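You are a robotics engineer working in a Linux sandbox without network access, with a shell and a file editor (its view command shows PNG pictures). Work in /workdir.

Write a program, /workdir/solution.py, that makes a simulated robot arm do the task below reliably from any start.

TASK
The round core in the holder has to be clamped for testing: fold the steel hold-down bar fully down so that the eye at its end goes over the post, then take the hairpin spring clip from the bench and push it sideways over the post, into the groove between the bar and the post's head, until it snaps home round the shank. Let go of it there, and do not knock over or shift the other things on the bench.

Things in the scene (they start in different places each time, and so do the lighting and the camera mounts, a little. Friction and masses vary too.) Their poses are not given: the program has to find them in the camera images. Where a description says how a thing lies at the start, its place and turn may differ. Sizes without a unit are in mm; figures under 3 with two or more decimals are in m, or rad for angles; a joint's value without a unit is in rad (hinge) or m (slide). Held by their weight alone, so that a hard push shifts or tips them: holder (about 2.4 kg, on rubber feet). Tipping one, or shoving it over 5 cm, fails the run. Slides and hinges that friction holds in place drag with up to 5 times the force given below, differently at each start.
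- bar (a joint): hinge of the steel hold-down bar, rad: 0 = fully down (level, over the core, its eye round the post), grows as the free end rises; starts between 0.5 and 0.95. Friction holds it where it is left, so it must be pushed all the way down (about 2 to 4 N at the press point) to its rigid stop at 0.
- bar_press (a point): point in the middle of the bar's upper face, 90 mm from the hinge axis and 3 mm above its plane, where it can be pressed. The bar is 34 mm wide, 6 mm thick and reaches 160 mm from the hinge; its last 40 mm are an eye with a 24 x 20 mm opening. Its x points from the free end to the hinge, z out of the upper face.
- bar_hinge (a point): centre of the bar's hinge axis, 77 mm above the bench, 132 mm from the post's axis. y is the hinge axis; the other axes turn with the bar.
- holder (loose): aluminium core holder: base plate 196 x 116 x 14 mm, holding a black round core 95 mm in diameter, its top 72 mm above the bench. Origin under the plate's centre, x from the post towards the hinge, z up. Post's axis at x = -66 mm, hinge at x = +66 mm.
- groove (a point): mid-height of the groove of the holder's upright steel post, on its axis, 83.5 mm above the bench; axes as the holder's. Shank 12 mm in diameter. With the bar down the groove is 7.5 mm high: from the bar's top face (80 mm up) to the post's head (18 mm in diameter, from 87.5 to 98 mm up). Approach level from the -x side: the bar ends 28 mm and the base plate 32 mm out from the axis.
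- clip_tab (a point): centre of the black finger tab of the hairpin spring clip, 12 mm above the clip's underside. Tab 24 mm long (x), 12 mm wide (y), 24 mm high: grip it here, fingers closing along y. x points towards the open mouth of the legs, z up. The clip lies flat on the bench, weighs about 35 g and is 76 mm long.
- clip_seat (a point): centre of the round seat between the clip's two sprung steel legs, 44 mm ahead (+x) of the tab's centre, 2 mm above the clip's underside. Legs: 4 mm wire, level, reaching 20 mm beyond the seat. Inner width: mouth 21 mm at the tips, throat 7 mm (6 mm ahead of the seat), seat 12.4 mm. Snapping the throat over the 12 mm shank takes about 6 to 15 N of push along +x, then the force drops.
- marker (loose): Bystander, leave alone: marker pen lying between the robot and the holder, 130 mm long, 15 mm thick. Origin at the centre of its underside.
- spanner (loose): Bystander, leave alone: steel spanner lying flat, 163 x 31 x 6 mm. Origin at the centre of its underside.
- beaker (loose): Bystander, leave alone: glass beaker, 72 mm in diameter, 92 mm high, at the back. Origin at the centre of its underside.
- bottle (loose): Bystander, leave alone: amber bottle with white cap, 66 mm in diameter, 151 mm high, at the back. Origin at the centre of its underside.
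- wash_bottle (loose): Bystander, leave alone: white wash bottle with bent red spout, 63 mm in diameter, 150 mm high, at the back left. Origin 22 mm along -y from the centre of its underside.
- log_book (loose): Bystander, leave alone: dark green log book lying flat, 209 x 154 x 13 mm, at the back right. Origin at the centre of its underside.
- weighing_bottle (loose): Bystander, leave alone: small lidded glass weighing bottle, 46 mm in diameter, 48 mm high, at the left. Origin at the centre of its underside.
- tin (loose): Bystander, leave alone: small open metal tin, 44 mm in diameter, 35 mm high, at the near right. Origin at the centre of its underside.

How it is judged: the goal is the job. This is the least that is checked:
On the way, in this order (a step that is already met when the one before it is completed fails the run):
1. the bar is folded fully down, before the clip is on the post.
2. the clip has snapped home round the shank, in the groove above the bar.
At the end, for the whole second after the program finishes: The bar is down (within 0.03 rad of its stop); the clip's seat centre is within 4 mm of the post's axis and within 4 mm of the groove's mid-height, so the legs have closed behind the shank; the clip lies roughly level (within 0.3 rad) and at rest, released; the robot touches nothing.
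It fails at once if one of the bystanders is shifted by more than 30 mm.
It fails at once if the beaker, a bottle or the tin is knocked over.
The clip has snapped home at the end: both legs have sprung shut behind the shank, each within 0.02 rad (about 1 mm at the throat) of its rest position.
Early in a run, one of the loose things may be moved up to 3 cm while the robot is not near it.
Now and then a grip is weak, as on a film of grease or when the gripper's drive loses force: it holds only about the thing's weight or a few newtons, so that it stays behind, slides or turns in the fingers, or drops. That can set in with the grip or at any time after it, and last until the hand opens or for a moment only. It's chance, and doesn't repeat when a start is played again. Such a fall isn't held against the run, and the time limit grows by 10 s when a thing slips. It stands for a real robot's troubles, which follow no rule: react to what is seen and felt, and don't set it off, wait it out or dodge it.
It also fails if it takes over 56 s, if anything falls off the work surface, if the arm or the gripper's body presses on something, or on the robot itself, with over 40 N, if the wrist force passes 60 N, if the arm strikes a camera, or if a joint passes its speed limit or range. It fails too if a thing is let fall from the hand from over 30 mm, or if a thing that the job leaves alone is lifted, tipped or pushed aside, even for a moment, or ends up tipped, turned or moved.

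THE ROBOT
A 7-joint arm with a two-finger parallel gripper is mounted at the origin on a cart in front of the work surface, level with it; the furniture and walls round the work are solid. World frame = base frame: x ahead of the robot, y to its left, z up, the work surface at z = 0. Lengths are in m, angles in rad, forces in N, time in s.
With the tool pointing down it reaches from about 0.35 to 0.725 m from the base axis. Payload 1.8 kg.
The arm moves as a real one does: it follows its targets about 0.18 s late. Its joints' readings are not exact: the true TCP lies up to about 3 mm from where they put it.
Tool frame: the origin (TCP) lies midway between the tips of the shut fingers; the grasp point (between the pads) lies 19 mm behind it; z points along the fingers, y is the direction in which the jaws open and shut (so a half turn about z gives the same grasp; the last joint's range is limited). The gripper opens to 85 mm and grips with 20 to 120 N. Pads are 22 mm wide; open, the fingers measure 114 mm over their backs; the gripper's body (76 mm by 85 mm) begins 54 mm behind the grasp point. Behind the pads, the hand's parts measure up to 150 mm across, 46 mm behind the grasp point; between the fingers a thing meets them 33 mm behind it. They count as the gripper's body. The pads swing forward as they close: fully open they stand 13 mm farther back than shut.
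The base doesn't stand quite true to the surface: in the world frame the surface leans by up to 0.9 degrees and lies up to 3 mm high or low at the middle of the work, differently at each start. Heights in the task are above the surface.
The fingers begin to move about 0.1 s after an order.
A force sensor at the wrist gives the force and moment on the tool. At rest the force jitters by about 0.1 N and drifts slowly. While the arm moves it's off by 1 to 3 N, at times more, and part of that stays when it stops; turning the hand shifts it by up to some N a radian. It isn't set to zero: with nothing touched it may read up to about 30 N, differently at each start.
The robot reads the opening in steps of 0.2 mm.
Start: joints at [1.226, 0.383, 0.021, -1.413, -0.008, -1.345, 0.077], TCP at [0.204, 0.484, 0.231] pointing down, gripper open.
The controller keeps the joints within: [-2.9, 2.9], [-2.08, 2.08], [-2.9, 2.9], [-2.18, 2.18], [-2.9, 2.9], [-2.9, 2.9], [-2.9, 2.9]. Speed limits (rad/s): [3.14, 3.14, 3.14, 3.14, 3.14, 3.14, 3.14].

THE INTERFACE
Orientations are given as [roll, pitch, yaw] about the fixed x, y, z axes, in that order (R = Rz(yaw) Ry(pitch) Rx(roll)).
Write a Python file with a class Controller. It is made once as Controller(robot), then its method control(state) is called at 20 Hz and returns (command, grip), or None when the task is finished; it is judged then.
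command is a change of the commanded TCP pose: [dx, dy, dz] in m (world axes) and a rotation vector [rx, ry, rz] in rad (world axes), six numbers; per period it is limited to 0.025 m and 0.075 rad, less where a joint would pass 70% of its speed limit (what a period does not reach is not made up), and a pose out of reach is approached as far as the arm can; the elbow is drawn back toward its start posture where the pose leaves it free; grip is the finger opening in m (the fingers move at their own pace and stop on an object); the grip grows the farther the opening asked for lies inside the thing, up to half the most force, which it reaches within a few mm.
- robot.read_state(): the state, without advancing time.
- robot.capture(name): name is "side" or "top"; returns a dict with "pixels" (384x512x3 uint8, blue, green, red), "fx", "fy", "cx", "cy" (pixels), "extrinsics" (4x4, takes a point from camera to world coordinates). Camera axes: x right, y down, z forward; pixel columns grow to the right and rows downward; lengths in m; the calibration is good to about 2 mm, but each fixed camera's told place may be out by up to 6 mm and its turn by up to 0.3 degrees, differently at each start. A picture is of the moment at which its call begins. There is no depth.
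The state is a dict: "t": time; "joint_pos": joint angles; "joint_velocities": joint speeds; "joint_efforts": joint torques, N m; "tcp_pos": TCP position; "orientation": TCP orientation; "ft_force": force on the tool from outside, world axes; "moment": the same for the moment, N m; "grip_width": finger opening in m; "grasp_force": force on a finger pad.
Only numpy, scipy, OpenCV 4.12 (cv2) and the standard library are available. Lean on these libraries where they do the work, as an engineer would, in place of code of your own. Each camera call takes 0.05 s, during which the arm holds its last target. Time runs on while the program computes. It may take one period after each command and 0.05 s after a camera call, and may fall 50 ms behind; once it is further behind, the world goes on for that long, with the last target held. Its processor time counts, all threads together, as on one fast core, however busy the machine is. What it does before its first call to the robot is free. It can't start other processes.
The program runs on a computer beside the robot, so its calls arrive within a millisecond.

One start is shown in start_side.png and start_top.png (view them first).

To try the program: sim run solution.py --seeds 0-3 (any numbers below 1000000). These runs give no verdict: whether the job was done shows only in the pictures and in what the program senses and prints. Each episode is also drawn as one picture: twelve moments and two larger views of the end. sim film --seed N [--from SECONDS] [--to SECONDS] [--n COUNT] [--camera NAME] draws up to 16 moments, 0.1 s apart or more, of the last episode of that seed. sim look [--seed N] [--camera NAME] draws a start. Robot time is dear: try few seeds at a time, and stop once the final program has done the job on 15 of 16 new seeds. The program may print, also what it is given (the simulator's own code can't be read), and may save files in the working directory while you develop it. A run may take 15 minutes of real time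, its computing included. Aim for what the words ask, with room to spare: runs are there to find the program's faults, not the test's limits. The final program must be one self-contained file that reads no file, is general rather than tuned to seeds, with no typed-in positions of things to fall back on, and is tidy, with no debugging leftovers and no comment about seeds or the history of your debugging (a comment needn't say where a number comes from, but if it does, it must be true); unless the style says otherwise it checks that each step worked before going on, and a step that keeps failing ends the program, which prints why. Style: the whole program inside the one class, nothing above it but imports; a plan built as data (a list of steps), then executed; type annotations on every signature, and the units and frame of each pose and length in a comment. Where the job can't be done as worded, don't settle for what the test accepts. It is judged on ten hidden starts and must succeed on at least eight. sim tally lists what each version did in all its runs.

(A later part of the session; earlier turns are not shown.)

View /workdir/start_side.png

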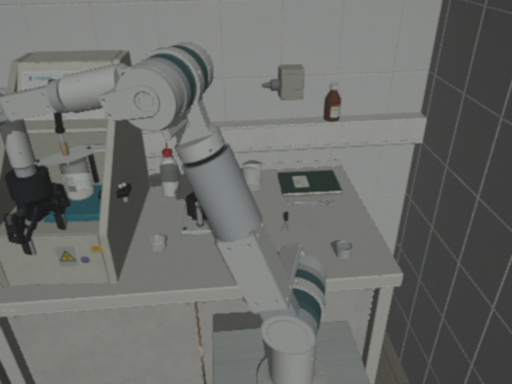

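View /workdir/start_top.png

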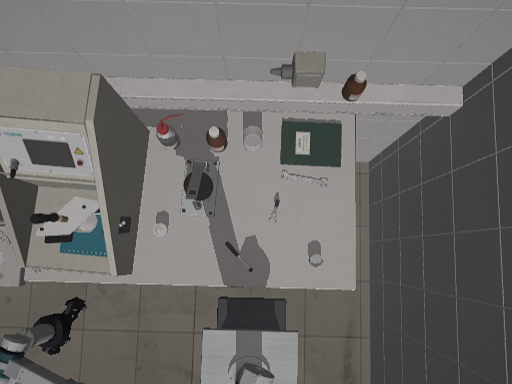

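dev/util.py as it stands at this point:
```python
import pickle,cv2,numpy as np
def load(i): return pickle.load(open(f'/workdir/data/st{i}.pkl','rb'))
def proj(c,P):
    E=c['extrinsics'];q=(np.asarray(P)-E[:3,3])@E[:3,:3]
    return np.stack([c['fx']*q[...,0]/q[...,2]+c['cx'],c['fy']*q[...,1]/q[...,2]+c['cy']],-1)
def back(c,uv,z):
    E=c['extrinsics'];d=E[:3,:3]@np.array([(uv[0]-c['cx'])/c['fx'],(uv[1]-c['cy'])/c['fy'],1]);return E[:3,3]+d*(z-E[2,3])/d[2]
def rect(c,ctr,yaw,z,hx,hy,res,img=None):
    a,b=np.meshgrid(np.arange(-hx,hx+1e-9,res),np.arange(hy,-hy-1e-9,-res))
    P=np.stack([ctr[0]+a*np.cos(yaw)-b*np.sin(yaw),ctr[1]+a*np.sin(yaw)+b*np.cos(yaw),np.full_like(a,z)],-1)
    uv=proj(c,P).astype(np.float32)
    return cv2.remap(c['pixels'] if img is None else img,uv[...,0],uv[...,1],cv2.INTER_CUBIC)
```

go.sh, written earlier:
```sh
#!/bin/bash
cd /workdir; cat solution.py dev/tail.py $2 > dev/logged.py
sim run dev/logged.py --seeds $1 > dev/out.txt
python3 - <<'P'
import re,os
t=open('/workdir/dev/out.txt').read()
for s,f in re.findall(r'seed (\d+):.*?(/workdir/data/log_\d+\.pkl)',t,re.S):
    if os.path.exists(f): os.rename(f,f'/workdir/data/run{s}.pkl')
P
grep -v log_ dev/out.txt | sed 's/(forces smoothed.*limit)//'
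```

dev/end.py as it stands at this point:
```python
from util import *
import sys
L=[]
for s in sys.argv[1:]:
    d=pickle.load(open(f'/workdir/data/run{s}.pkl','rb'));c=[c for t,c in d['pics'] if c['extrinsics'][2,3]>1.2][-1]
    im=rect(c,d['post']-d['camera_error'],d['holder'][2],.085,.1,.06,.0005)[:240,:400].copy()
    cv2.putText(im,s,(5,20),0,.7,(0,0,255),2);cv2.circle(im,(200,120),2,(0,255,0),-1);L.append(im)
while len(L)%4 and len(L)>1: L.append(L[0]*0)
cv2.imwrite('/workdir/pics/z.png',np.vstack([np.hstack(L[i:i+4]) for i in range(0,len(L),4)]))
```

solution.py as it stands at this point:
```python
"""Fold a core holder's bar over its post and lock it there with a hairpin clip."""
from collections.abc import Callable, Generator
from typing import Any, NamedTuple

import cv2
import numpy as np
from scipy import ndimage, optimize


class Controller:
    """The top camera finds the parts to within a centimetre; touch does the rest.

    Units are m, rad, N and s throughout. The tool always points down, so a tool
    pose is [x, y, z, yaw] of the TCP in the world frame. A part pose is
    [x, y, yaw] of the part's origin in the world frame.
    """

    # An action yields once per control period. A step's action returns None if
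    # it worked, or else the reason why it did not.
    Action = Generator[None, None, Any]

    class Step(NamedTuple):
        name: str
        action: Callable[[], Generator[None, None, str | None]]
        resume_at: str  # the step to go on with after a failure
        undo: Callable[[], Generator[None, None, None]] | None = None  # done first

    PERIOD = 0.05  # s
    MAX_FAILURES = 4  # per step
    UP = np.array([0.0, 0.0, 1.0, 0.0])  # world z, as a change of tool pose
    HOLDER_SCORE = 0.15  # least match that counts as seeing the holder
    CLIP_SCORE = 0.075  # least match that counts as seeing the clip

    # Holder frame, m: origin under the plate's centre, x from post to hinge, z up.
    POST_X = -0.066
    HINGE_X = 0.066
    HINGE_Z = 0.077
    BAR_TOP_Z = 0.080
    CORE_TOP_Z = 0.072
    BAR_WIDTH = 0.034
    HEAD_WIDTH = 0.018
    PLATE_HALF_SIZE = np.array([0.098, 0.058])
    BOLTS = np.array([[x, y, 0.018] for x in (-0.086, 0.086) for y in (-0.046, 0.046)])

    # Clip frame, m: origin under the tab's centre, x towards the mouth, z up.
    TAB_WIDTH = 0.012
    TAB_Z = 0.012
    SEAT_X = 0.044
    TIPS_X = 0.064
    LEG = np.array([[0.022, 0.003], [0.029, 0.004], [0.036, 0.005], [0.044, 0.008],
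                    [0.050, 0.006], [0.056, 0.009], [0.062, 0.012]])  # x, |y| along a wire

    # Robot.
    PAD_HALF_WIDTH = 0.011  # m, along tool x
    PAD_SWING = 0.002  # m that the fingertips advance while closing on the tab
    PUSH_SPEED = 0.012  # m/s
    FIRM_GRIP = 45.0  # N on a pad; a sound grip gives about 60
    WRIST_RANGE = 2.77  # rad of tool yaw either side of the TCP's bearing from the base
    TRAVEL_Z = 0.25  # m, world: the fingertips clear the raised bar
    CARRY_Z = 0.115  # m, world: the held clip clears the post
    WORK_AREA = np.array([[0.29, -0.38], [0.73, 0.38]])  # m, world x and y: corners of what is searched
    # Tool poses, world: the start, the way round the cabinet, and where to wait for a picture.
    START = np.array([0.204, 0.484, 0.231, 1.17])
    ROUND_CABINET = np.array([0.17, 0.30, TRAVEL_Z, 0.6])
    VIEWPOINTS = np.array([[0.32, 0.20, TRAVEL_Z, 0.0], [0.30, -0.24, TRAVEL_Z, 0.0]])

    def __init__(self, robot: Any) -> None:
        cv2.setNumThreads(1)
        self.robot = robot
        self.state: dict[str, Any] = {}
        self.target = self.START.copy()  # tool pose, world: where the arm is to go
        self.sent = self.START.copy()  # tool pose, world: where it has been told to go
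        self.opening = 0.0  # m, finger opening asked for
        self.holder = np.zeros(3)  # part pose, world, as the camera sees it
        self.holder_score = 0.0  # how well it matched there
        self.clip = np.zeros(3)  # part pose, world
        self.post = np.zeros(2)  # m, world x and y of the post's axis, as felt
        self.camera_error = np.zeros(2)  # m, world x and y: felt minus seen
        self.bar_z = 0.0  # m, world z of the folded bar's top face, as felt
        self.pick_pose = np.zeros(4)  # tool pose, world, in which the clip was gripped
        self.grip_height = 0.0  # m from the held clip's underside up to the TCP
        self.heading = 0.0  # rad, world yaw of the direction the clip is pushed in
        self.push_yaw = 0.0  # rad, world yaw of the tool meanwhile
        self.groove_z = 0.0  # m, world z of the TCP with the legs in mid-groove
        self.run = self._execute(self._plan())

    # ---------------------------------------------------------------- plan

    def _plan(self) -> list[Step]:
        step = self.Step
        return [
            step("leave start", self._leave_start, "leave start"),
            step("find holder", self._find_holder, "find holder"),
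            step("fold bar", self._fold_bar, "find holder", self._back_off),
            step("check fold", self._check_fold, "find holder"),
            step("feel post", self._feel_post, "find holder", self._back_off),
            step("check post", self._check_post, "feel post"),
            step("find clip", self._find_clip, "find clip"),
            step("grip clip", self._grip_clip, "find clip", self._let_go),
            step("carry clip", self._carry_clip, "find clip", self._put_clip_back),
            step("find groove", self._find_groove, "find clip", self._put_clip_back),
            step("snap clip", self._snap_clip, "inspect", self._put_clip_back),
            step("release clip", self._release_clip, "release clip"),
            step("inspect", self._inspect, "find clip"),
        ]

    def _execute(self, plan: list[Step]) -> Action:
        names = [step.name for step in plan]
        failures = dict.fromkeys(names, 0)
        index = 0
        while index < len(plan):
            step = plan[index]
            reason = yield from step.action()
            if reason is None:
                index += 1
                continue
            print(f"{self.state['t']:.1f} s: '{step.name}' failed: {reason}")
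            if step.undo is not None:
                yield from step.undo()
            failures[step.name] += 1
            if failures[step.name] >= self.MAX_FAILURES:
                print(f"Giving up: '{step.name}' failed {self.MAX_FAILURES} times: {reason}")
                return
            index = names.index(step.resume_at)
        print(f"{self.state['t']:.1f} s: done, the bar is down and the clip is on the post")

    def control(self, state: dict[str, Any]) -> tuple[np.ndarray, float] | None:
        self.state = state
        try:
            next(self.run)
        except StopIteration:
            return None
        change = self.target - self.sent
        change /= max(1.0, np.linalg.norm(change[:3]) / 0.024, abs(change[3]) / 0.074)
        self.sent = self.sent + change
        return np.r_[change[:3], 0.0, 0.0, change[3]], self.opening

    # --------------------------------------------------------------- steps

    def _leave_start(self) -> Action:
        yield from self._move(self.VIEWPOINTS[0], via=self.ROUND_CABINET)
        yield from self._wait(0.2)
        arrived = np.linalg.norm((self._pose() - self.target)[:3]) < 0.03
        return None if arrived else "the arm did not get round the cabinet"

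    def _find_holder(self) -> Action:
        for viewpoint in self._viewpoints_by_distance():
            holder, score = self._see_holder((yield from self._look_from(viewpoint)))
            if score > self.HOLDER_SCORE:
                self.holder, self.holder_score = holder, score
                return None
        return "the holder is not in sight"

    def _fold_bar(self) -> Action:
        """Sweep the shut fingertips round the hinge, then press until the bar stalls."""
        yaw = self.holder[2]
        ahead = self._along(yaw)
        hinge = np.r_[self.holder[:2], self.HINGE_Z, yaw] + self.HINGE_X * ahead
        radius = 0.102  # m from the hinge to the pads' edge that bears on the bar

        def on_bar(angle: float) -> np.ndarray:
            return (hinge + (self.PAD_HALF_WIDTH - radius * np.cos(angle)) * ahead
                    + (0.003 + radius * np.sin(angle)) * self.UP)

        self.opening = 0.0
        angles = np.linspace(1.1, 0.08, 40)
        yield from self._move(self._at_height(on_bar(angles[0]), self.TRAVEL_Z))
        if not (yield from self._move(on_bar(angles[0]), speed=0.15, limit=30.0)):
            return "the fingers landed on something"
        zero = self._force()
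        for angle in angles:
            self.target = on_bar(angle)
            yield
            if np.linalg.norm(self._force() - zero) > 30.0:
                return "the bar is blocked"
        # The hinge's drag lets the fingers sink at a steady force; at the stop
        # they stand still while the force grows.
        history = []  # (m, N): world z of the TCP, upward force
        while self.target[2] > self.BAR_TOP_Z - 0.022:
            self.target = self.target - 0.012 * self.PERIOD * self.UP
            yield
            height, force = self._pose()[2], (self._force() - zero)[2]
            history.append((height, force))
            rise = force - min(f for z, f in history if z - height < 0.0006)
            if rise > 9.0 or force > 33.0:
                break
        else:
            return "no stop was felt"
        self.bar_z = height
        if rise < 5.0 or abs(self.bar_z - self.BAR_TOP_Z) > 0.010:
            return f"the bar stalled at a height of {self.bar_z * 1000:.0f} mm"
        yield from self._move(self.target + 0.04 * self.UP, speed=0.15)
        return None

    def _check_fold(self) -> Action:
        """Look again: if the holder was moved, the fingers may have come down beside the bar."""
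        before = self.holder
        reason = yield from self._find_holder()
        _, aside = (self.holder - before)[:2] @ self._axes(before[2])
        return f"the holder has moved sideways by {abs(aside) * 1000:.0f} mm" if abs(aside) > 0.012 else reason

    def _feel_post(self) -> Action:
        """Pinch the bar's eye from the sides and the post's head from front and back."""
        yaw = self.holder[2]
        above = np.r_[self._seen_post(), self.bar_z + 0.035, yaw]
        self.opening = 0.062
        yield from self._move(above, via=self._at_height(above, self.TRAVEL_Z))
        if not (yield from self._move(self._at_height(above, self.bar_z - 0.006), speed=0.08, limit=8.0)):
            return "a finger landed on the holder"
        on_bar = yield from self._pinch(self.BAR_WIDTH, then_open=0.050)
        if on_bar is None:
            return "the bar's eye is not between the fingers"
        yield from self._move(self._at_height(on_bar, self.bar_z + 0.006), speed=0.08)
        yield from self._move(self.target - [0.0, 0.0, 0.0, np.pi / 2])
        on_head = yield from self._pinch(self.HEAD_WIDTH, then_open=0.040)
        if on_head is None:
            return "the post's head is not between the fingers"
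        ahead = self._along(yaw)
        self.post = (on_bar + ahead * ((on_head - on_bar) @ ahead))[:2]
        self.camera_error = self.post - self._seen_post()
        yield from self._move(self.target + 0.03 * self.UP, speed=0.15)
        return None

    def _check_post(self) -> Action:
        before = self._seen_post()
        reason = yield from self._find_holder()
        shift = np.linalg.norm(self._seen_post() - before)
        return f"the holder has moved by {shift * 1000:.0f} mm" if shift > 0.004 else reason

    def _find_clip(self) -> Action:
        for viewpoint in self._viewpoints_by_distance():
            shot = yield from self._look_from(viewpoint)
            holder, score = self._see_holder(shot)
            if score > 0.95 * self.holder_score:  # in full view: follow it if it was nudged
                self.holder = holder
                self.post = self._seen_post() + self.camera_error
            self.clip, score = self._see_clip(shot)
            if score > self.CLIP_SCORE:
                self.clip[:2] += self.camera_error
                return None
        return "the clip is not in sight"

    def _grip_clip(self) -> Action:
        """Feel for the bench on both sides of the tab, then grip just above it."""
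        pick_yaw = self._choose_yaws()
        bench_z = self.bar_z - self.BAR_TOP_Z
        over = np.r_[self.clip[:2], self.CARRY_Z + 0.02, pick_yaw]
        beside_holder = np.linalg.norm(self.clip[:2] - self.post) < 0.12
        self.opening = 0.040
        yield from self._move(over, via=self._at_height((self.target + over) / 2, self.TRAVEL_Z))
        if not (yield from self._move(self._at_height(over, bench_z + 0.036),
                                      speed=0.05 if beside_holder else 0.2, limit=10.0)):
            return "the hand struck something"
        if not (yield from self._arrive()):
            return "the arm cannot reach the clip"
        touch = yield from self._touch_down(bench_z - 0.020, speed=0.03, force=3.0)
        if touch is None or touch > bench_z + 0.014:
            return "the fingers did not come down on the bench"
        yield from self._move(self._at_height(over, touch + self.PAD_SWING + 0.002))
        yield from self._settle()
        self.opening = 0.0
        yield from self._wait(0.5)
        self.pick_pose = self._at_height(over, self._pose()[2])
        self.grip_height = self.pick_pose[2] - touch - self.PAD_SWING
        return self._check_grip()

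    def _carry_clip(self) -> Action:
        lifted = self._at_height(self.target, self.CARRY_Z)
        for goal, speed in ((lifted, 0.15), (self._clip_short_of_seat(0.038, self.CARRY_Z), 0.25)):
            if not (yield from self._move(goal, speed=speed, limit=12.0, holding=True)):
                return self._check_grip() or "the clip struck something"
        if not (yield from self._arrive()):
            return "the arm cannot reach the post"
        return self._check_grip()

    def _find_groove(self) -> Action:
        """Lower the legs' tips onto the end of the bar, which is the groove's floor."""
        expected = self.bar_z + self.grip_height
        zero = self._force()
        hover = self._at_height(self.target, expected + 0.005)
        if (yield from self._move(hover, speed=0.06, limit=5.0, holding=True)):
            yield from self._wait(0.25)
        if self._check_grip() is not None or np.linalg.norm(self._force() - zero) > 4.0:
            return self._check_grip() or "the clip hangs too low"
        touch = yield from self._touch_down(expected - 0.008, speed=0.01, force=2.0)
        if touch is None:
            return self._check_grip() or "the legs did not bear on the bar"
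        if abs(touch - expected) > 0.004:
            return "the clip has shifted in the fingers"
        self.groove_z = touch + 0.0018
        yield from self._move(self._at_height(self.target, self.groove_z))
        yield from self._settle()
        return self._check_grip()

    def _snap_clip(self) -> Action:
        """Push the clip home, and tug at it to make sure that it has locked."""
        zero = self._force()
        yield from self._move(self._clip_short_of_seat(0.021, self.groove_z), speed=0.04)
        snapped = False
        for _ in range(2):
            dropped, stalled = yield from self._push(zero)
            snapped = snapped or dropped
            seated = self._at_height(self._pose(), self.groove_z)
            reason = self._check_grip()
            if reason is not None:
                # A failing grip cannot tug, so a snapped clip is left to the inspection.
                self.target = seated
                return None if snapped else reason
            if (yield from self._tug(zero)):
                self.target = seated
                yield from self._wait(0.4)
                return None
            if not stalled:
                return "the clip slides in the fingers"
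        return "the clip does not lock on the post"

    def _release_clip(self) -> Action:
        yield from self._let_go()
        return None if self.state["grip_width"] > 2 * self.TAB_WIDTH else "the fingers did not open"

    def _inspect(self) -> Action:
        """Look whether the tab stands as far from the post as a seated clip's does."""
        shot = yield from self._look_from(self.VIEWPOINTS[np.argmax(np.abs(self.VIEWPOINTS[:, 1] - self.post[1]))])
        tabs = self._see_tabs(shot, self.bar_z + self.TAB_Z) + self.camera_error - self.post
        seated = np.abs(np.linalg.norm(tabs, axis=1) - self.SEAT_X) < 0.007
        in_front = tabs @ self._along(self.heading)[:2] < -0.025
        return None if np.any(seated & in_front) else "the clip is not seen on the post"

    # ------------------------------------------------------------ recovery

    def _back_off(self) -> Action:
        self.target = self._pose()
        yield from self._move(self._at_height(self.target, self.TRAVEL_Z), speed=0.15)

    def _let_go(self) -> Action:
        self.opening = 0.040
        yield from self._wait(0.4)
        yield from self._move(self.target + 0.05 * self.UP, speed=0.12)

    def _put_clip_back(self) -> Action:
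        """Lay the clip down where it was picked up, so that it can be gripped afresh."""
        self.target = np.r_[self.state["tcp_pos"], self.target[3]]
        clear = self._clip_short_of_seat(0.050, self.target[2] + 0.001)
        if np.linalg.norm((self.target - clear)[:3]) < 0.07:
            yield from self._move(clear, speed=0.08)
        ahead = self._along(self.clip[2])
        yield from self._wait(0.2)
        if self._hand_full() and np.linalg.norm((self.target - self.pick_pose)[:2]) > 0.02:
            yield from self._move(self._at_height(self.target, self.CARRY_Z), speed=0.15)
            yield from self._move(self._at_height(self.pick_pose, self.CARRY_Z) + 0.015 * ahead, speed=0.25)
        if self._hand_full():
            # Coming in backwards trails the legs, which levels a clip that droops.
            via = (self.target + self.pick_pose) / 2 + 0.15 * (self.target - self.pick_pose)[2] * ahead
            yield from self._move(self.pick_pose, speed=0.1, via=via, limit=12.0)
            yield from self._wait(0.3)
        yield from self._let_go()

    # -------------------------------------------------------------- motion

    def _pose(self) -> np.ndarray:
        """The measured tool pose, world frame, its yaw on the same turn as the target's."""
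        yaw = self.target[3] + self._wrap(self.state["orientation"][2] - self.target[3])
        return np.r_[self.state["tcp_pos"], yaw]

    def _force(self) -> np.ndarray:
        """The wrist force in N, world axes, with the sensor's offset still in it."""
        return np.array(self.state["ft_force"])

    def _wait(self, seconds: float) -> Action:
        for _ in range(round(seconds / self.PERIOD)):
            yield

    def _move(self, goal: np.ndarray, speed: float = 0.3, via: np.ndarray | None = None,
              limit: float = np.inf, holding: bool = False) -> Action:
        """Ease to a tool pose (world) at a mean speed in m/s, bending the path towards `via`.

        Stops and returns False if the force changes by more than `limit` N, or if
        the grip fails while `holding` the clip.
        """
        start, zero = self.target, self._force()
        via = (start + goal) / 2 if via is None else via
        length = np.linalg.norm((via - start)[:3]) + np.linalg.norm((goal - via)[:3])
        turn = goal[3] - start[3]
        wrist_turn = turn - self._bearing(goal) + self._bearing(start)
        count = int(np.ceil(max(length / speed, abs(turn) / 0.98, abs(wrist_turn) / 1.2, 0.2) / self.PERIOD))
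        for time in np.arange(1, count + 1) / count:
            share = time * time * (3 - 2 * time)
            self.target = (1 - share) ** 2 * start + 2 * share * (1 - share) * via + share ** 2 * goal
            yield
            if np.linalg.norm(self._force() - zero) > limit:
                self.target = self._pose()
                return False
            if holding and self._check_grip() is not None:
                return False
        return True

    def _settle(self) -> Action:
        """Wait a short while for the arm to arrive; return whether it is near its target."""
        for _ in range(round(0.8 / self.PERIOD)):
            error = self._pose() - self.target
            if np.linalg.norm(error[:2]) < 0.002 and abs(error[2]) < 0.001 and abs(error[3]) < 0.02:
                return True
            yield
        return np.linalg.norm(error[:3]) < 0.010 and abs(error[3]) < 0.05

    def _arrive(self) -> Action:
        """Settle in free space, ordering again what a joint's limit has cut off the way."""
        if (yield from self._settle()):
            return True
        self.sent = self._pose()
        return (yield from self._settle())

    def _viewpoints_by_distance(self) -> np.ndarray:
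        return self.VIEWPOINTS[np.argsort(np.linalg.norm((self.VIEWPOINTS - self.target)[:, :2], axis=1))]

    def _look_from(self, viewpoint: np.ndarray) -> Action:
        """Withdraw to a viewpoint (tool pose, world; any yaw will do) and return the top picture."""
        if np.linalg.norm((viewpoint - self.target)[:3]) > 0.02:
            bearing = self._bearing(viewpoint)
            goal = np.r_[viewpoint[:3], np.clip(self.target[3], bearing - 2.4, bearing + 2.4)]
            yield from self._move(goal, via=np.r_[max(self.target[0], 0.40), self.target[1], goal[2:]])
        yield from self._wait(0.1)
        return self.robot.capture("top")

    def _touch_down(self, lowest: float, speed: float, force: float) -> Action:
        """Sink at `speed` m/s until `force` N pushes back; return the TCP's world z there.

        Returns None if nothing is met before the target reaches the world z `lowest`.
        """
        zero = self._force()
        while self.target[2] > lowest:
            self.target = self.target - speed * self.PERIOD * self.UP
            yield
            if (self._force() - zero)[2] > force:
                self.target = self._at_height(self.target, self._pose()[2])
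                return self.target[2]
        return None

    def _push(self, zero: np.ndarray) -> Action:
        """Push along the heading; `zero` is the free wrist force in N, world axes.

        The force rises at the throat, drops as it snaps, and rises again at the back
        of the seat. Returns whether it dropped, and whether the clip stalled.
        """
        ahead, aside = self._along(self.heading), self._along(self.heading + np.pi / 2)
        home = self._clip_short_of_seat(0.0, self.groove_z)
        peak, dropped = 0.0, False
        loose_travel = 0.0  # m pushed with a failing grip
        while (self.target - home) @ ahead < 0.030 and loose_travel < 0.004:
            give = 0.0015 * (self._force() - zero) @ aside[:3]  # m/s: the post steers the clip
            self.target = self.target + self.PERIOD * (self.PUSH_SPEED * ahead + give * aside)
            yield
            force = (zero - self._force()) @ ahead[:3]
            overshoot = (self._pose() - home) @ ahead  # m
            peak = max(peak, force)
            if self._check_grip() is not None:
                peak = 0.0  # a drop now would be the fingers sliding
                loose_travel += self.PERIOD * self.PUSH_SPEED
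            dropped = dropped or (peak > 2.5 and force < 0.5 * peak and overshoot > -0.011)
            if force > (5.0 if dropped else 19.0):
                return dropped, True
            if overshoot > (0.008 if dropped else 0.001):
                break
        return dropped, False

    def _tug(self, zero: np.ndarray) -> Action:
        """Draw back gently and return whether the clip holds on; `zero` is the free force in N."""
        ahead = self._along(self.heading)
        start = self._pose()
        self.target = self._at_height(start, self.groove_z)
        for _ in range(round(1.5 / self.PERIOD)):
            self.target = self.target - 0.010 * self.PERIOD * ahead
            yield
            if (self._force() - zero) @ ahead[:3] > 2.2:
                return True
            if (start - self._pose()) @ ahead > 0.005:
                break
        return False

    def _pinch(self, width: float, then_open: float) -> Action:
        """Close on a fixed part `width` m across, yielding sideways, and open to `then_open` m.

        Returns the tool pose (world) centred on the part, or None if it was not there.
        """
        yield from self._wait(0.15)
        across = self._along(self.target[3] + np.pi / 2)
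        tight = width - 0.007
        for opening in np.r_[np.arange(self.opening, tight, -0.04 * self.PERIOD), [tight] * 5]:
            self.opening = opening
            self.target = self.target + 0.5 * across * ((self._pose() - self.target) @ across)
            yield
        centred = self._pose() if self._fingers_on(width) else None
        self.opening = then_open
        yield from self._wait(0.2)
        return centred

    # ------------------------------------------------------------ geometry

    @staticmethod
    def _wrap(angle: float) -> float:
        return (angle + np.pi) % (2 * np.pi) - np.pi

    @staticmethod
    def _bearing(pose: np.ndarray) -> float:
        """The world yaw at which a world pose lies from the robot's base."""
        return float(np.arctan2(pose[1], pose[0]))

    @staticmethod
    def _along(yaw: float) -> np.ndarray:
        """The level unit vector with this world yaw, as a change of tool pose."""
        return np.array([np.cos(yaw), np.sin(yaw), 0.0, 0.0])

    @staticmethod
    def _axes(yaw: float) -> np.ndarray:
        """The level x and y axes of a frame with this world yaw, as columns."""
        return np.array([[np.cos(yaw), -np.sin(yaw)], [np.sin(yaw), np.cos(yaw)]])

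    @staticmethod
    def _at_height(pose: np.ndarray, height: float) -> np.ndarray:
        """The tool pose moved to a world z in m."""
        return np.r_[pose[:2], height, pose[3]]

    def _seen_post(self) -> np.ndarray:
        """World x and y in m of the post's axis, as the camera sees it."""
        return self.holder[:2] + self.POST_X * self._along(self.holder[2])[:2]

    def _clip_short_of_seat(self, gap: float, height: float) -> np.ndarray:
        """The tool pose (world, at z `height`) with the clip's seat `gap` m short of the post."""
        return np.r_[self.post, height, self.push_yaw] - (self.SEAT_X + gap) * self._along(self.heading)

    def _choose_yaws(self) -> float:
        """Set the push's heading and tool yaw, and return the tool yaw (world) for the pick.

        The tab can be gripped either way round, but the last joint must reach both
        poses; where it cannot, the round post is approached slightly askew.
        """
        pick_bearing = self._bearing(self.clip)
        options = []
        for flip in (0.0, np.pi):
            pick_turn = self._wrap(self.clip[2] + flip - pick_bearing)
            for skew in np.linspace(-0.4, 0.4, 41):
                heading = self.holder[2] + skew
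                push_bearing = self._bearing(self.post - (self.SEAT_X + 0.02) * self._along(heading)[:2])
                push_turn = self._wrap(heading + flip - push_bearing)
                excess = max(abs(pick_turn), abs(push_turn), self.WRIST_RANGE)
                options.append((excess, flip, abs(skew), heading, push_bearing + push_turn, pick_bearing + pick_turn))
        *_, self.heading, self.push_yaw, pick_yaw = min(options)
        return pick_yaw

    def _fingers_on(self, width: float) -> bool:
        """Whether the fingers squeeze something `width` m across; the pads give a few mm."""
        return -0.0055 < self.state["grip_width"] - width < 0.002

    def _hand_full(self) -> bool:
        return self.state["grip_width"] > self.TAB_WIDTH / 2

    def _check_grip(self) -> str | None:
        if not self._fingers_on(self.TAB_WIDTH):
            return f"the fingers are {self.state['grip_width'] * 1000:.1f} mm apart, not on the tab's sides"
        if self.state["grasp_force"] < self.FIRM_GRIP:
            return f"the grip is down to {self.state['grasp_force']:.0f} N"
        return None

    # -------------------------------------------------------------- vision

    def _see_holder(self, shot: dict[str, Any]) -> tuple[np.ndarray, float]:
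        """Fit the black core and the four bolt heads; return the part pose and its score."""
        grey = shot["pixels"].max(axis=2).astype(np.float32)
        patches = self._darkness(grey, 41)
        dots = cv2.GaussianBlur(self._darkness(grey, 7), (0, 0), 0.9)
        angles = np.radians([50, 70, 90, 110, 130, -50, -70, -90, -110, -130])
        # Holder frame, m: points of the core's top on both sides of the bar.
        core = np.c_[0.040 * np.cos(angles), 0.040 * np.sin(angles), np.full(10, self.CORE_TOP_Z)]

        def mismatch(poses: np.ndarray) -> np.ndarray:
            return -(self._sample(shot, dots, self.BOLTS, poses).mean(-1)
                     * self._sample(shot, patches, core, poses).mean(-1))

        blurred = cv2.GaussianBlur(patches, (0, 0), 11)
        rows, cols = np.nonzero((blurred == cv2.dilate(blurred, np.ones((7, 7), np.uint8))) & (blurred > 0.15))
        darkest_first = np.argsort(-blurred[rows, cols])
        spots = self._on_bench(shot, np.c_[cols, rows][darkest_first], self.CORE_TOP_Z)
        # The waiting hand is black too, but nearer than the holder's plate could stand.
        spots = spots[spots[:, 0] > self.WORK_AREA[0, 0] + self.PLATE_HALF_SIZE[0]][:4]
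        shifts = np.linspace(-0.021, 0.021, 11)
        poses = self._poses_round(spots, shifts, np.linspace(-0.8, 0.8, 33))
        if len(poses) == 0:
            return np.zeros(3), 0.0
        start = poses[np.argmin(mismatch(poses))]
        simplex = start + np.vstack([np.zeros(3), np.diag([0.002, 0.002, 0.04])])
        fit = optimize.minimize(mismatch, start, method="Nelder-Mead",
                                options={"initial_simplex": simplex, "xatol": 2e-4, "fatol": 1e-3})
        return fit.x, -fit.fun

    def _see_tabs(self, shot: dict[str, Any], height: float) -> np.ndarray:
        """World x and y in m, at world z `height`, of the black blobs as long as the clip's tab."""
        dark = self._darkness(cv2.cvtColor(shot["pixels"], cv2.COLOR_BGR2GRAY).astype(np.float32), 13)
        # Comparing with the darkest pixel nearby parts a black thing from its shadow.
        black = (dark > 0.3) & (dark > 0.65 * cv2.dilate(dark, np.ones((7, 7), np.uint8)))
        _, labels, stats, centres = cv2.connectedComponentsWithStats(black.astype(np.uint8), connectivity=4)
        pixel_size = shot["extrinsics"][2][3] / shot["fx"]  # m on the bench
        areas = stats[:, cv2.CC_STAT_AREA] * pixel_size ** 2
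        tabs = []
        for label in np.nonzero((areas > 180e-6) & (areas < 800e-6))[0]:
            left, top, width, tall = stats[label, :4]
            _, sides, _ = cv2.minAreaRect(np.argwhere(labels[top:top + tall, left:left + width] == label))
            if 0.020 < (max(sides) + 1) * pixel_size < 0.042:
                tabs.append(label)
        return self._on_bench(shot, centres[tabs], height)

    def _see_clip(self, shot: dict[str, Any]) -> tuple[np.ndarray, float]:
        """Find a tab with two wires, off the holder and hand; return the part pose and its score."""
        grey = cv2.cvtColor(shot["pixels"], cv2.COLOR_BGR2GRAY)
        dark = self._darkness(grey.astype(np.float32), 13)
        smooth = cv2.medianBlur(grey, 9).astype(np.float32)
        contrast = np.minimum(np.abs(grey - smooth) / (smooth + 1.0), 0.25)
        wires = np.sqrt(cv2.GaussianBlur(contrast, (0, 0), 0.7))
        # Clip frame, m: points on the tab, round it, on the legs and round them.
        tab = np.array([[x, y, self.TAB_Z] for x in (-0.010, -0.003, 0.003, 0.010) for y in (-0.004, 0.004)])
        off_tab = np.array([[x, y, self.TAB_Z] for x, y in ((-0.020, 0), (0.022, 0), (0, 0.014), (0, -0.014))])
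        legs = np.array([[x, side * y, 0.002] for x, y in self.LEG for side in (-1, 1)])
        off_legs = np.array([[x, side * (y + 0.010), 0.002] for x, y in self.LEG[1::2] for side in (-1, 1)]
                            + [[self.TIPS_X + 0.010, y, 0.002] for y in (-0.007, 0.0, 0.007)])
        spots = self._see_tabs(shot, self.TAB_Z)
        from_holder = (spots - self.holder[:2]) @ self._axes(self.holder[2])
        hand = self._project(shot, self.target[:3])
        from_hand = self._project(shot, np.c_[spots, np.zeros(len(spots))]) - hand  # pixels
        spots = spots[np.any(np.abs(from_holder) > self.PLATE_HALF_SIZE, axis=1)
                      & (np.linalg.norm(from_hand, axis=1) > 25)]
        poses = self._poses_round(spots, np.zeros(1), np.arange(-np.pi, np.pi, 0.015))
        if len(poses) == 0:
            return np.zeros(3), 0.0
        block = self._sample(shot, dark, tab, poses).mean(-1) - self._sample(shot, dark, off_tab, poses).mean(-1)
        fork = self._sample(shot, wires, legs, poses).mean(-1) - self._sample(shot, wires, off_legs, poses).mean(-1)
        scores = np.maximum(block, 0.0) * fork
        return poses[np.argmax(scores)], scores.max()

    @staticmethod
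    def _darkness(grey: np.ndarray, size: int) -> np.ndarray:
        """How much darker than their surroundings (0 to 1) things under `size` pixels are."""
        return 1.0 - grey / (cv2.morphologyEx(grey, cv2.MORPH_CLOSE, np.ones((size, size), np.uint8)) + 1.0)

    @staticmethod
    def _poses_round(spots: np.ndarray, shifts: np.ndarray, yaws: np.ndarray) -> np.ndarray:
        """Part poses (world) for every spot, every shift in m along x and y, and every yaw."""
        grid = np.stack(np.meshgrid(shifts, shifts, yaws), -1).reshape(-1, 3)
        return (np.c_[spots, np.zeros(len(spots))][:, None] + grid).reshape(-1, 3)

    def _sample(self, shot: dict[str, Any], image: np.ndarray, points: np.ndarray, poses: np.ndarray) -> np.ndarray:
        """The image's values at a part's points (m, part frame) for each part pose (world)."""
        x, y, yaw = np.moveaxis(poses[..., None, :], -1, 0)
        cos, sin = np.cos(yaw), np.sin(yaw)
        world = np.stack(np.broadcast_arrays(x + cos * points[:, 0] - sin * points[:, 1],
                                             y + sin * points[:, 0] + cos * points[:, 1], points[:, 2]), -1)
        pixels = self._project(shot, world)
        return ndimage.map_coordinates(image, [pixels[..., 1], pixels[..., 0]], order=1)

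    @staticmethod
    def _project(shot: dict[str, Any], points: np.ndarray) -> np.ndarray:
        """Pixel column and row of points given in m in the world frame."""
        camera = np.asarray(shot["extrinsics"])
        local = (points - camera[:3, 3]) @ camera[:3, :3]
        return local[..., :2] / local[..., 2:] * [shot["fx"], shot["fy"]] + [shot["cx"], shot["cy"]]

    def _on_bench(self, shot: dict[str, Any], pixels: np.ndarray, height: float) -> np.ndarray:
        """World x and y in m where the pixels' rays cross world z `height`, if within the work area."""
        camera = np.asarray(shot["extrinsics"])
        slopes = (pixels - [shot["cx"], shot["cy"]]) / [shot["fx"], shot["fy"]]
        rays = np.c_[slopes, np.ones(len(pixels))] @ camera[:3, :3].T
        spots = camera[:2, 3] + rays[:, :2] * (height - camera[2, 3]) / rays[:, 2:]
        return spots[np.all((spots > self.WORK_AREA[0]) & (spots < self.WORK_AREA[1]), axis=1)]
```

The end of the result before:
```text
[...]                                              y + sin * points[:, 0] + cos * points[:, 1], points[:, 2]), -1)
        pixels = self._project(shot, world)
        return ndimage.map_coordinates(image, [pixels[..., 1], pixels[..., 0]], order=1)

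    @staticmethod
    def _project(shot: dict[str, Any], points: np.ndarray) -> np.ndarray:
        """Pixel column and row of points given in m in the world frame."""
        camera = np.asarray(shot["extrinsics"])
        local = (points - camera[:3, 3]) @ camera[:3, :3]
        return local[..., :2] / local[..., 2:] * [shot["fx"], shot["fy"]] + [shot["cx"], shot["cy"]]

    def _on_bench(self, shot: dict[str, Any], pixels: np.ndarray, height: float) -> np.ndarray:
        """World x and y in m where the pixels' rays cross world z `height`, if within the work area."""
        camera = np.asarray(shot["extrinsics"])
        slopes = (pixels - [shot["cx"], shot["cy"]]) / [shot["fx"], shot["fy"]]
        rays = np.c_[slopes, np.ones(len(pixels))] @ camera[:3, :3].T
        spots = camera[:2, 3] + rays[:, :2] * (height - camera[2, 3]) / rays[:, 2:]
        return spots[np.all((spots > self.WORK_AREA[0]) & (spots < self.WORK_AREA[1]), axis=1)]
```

```bash
cd /workdir; python3 - <<'E'
s=open('solution.py').read()
def sub(a,b):
    global s
    assert a in s,a
    s=s.replace(a,b)
sub('''"""Fold a core holder's bar over its post and lock it there with a hairpin clip."""\n''','')
sub('''    """The top camera finds the parts to within a centimetre; touch does the rest.

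''','''    """Folds a core holder's bar over its post and locks it there with a hairpin clip.

    The top camera finds the parts to about a centimetre; touch does the rest.
''')
sub('''            if score > self.CLIP_SCORE:
                self.clip[:2] += self.camera_error
                return None
        return "the clip is not in sight"''','''            self.clip[:2] += self.camera_error
            # Within 65 mm of the post there is no room for the hand to reach the bench.
            if score > self.CLIP_SCORE and np.linalg.norm(self.clip[:2] - self.post) > 0.065:
                return None
        return "the clip is not seen anywhere it could be picked up"''')
sub('''        zero = self._force()
        hover = self._at_height(self.target, expected + 0.005)
        if (yield from self._move(hover, speed=0.06, limit=5.0, holding=True)):
            yield from self._wait(0.25)
        if self._check_grip() is not None or np''','''        zero = self._force()
        hover = self._at_height(self.target, expected + 0.005)
        lowered = yield from self._move(hover, speed=0.06, limit=5.0, holding=True)
        if lowered:
            yield from self._wait(0.25)
        if not lowered or np''')
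sub('''    # Robot.
''','''    # Robot. Lengths written out in the steps are in m, speeds in m/s and limits in N.
''')
open('solution.py','w').write(s)
E
cat > dev/diff.py <<'E'
import pickle,cv2,numpy as np
L=[]
for s in (0,2,5,6,7,8,10,11,12,13,15,3):
    p=pickle.load(open(f'/workdir/data/run{s}.pkl','rb'))['pics']
    a,b=[cv2.cvtColor(c['pixels'],cv2.COLOR_BGR2GRAY)[105:295,130:380] for c in (p[1][1],p[-1][1])]
    im=cv2.resize(np.dstack([a,a,b]),None,fx=1.8,fy=1.8);cv2.putText(im,str(s),(5,20),0,.7,(0,255,255),2);L.append(im)
cv2.imwrite('/workdir/pics/z.png',np.vstack([np.hstack(L[i:i+4]) for i in range(0,12,4)]))
E
python3 dev/diff.py; sim run solution.py --seeds 100-107 | sed 's/(forces smoothed.*limit)//'
```

View /workdir/pics/z.png

```text
seed 100: ran (32.93 s, 0.08 s of it while the program computed)
  peaks : {'wrist_N': 22.78, 'joint_speed': 0.42}
  printed:
    31.6 s: done, the bar is down and the clip is on the post
seed 101: ran (33.73 s, 0.08 s of it while the program computed)
  peaks : {'wrist_N': 19.09, 'joint_speed': 0.52}
  printed:
    32.4 s: done, the bar is down and the clip is on the post
seed 102: ran (44.7 s, 0.2 s of it while the program computed)
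  peaks : {'wrist_N': 26.8, 'joint_speed': 0.59}
  printed:
    34.8 s: 'inspect' failed: the clip is not seen on the post
    36.9 s: 'find clip' failed: the clip is not seen anywhere it could be picked up
    39.0 s: 'find clip' failed: the clip is not seen anywhere it could be picked up
    41.2 s: 'find clip' failed: the clip is not seen anywhere it could be picked up
    43.4 s: 'find clip' failed: the clip is not seen anywhere it could be picked up
    Giving up: 'find clip' failed 4 times: the clip is not seen anywhere it could be picked up
seed 103: ran (44.09 s, 0.09 s of it while the program computed)
  peaks : {'wrist_N': 22.23, 'joint_speed': 0.64}
  printed:
    9.2 s: 'check fold' failed: the holder has moved sideways by 16 mm
    42.7 s: done, the bar is down and the clip is on the post
seed 104: ran (57.6 s)
  peaks : {'wrist_N': 23.9, 'joint_speed': 0.45}
  printed:
    8.8 s: 'check fold' failed: the holder has moved sideways by 24 mm
    33.6 s: 'find groove' failed: the grip is down to 2 N
    56.2 s: done, the bar is down and the clip is on the post
seed 105: ran (40.5 s)
  peaks : {'wrist_N': 27.12, 'joint_speed': 0.6}
  printed:
    8.8 s: 'check fold' failed: the holder has moved sideways by 17 mm
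    39.1 s: done, the bar is down and the clip is on the post
seed 106: ran (41.89 s, 0.24 s of it while the program computed)
  peaks : {'wrist_N': 18.95, 'joint_speed': 0.41}
  printed:
    8.1 s: 'check fold' failed: the holder has moved sideways by 23 mm
    40.5 s: done, the bar is down and the clip is on the post
seed 107: ran (34.91 s, 0.06 s of it while the program computed)
  peaks : {'wrist_N': 21.76, 'joint_speed': 0.55}
  printed:
    33.6 s: done, the bar is down and the clip is on the post
seed 100 drawn, picture: /workdir/pics/film_60_100.png
seed 101 drawn, picture: /workdir/pics/film_60_101.png
seed 102 drawn, picture: /workdir/pics/film_60_102.png
seed 103 drawn, picture: /workdir/pics/film_60_103.png
seed 104 drawn, picture: /workdir/pics/film_60_104.png
seed 105 drawn, picture: /workdir/pics/film_60_105.png
seed 106 drawn, picture: /workdir/pics/film_60_106.png
seed 107 drawn, picture: /workdir/pics/film_60_107.png
8 run
```

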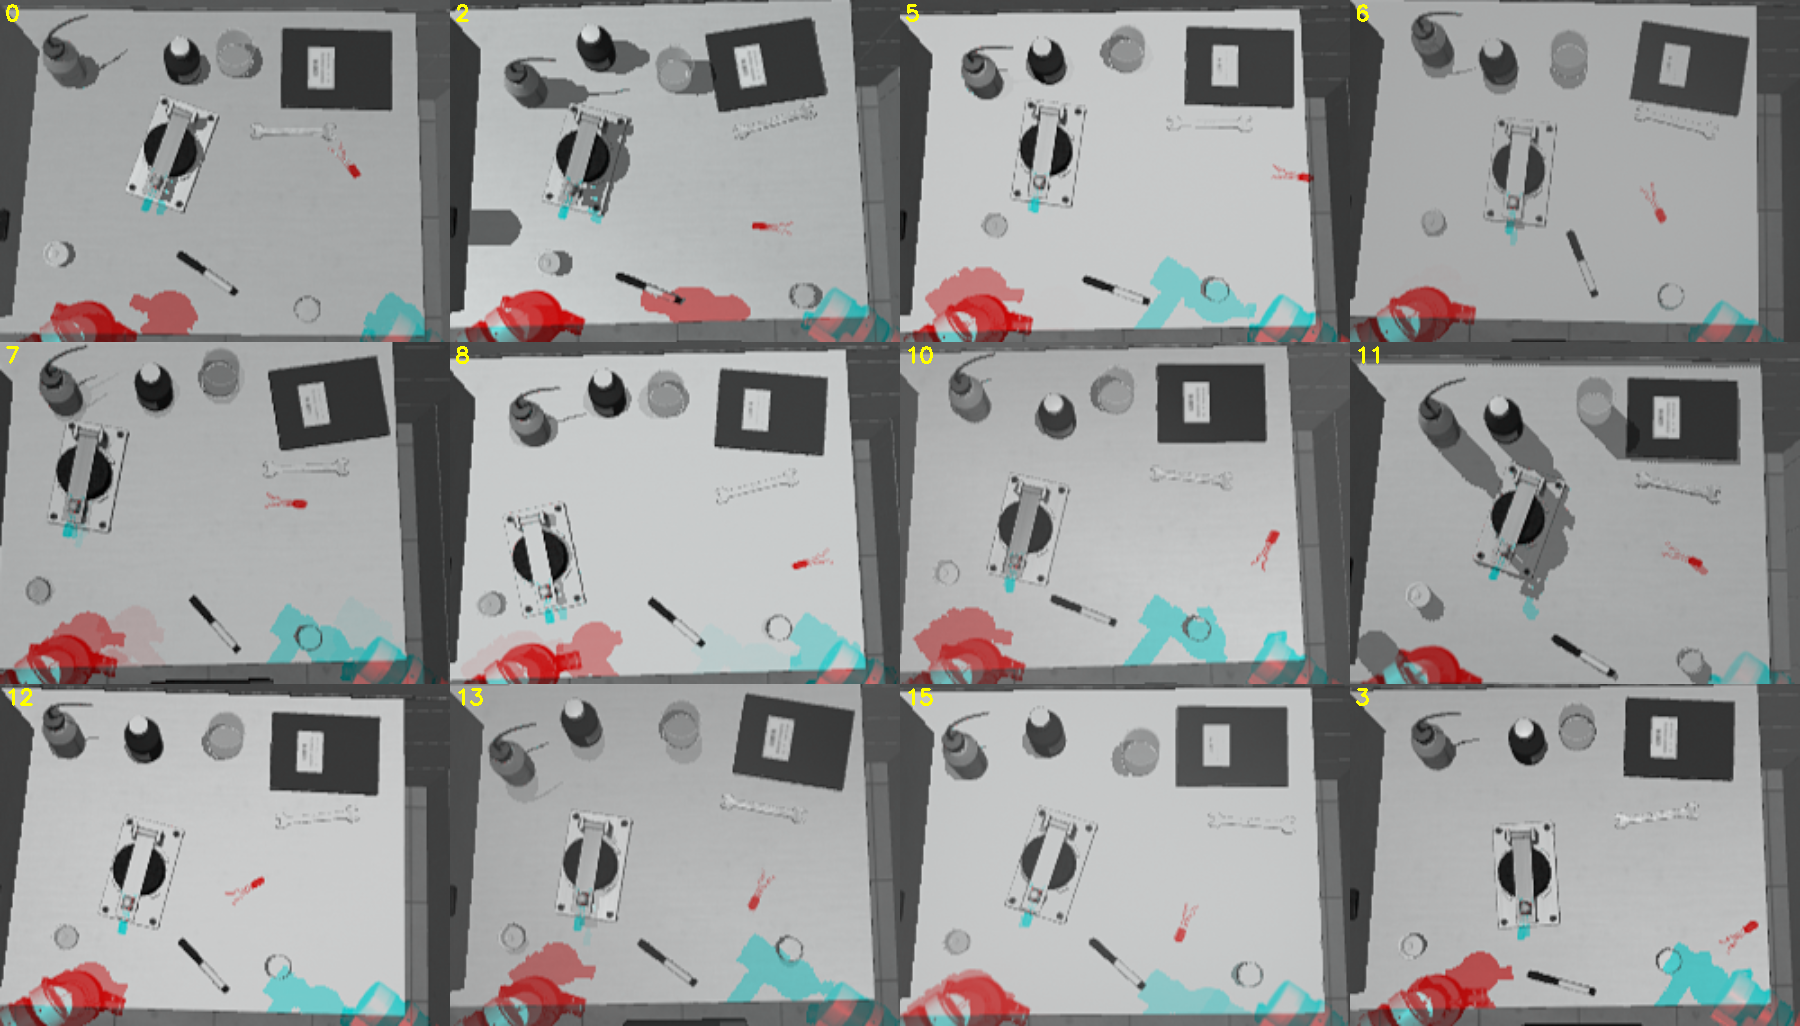

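View /workdir/pics/film_60_102.png

```bash
cd /workdir; dev/go.sh 102; python3 dev/end.py 102; python3 -c "
import cv2;cv2.imwrite('pics/z.png',cv2.resize(cv2.imread('pics/z.png'),None,fx=2,fy=2))"
```

View /workdir/pics/z.png

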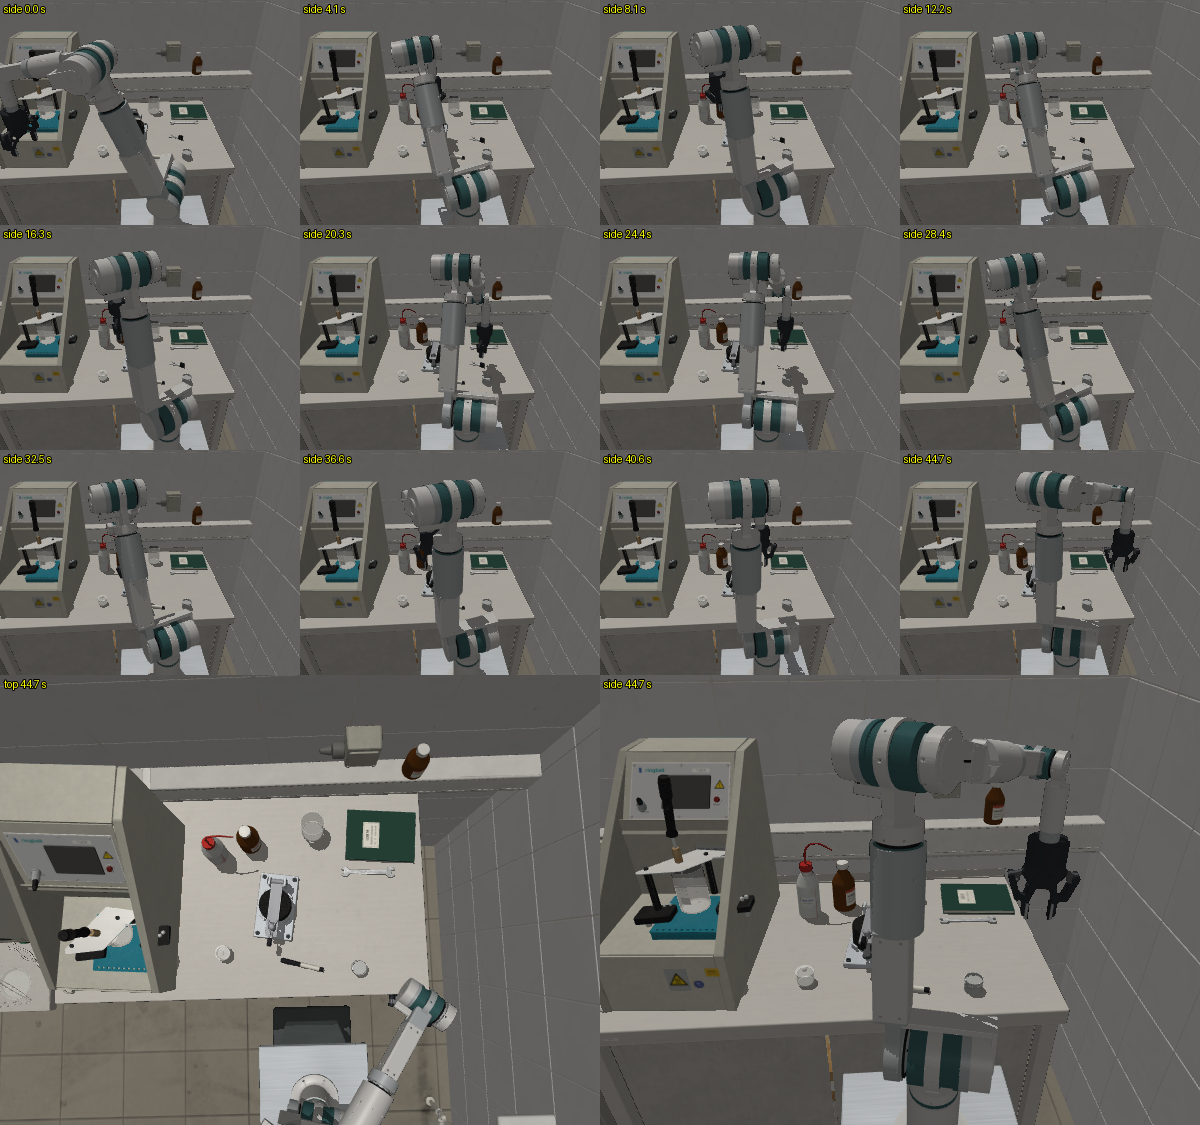

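```text
seed 102: ran (35.95 s)
  peaks : {'wrist_N': 26.8, 'joint_speed': 0.59}
  printed:
    34.6 s: done, the bar is down and the clip is on the post
    leave 1.4 | find 1.6 | fold 7.0 | check 8.3 | feel 15.2 | check 16.5 | find 16.6 | grip 23.4 | carry 26.1 | find 28.4 | snap 31.9 | release 32.8 | inspect 34.6
    camerr [-5.7 -1.4] bar_z 79.5 holder [ 0.57   0.101 -0.14 ] clip [ 0.489 -0.142  1.013] skew 0.00 pushyaw -0.14
seed 102 drawn, picture: /workdir/pics/film_61_102.png
1 run
```

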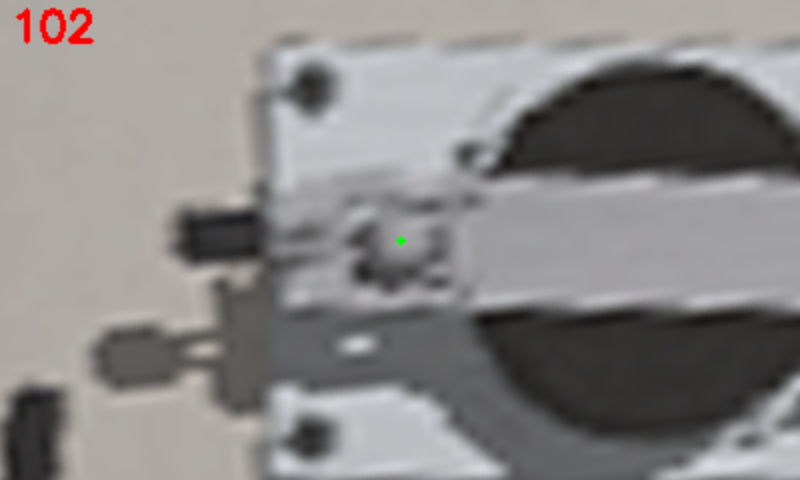

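```bash
cd /workdir; cp solution.py dev/old.py; python3 - <<'E'
s=open('solution.py').read()
a=s.index("        # Comparing with the darkest pixel"); b=s.index("    def _see_clip")
s=s[:a]+'''        darkest_nearby = cv2.dilate(dark, np.ones((7, 7), np.uint8))
        pixel_size = shot["extrinsics"][2][3] / shot["fx"]  # m on the bench
        tabs = []
        for share in (0.65, 0.75, 0.85):  # the deeper a shadow, the higher the share that parts it off
            black = (dark > 0.3) & (dark > share * darkest_nearby)
            _, labels, stats, centres = cv2.connectedComponentsWithStats(black.astype(np.uint8), connectivity=4)
            areas = stats[:, cv2.CC_STAT_AREA] * pixel_size ** 2  # m^2
            for label in np.nonzero((areas > 180e-6) & (areas < 800e-6))[0]:
                left, top, width, tall = stats[label, :4]
                _, sides, _ = cv2.minAreaRect(np.argwhere(labels[top:top + tall, left:left + width] == label))
                if 0.020 < (max(sides) + 1) * pixel_size < 0.042:
                    tabs.append(centres[label])
        return self._on_bench(shot, np.reshape(tabs, (-1, 2)), height)

'''+s[b:]
open('solution.py','w').write(s)
E
cat > dev/t3.py <<'E'
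from util import *
import sys,time,glob; sys.path.insert(0,'/workdir')
from solution import Controller
import old
v=Controller(None);o=old.Controller(None);np.set_printoptions(precision=1,suppress=True,linewidth=200)
rng=np.random.default_rng(0)
for i in range(18):
    c=load(i)['top'][1];t=time.time()
    v.holder,_=v._see_holder(c);o.holder=v.holder;p,ps=v._see_clip(c);t=time.time()-t;q,qs=o._see_clip(c)
    tabs=v._see_tabs(c,.012); rest=tabs[np.linalg.norm(tabs-p[:2],axis=1)>.01]
    v._see_tabs=lambda a,b:rest; p2,s2=v._see_clip(c); del v._see_tabs
    print(i,(p-q)*1e3,'%.3f other %.3f t %.2f'%(ps,s2,t))
for s in (0,1,2,3,5,6,7,8,10,11,12,13,15,102):
    d=pickle.load(open(f'/workdir/data/run{s}.pkl','rb'));c=d['pics'][-1][1];r=[]
    for m in (o,v):
      ok=0
      for k in range(10):
        c2=dict(c,pixels=np.clip(c['pixels']+rng.normal(0,1.5,c['pixels'].shape),0,255).astype(np.uint8))
        t=m._see_tabs(c2,d['bar_z']+.012)+d['camera_error']-d['post'];n=np.linalg.norm(t,axis=1)
        g=(abs(n-.044)<.007)&(t@m._along(d['heading'])[:2]<-.025);ok+=g.any()
      r.append(ok)
    t=v._see_tabs(d['pics'][-2][1],d['bar_z']+.012)+d['camera_error']-d['post']
    print(s,r,n[g]*1e3,'without clip',((abs(np.linalg.norm(t,axis=1)-.044)<.007)&(t@m._along(d['heading'])[:2]<-.025)).any())
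E
python3 dev/t3.py
```

```text
0 [-0.2 -0.1  0. ] 0.176 other 0.000 t 0.09
1 [-0.1 -0.2  0. ] 0.197 other 0.026 t 0.08
2 [0. 0. 0.] 0.158 other 0.026 t 0.07
3 [-0.3  1.  15. ] 0.198 other 0.018 t 0.10
4 [-0.2  0.   0. ] 0.172 other 0.022 t 0.09
5 [ -0.3  -0.7 -15. ] 0.171 other 0.000 t 0.06
6 [0. 0. 0.] 0.149 other 0.000 t 0.07
7 [-0. -1.  0.] 0.182 other 0.000 t 0.06
8 [  0.4   0.6 -15. ] 0.187 other 0.014 t 0.07
9 [0. 0. 0.] 0.210 other 0.019 t 0.08
10 [ 0.  -0.4  0. ] 0.175 other 0.019 t 0.06
11 [ 0.  -0.5  0. ] 0.163 other 0.058 t 0.11
12 [ 0.4 -0.1  0. ] 0.212 other 0.015 t 0.06
13 [ 0.1 -0.4  0. ] 0.149 other 0.021 t 0.06
14 [0.1 0.5 0. ] 0.185 other 0.016 t 0.06
15 [-0.7  0.1  0. ] 0.154 other 0.000 t 0.07
16 [0. 0. 0.] 0.219 other 0.029 t 0.08
17 [ 0.4 -0.7 30. ] 0.153 other 0.014 t 0.06
0 [np.int64(10), np.int64(10)] [44.9 45.  44.6] without clip False
1 [np.int64(10), np.int64(10)] [41.9 42.9 42.3] without clip False
2 [np.int64(10), np.int64(10)] [45.7 45.4] without clip False
3 [np.int64(10), np.int64(10)] [44.5 44.9] without clip False
5 [np.int64(10), np.int64(10)] [42.8 43.2] without clip False
6 [np.int64(10), np.int64(10)] [43.7 44.4 43.8] without clip False
7 [np.int64(10), np.int64(10)] [46.  46.3] without clip False
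8 [np.int64(10), np.int64(10)] [50.  43.3 43.  50.2] without clip False
10 [np.int64(10), np.int64(10)] [42.1 42.8 43.6] without clip False
11 [np.int64(10), np.int64(10)] [44.5 44.6 44.4] without clip False
12 [np.int64(10), np.int64(10)] [44.2 45.1] without clip False
13 [np.int64(10), np.int64(10)] [43.  44.1 43.5] without clip False
15 [np.int64(10), np.int64(10)] [43.2 43.5 43.5] without clip False
102 [np.int64(10), np.int64(10)] [44.3 44.7 44.2] without clip False
```

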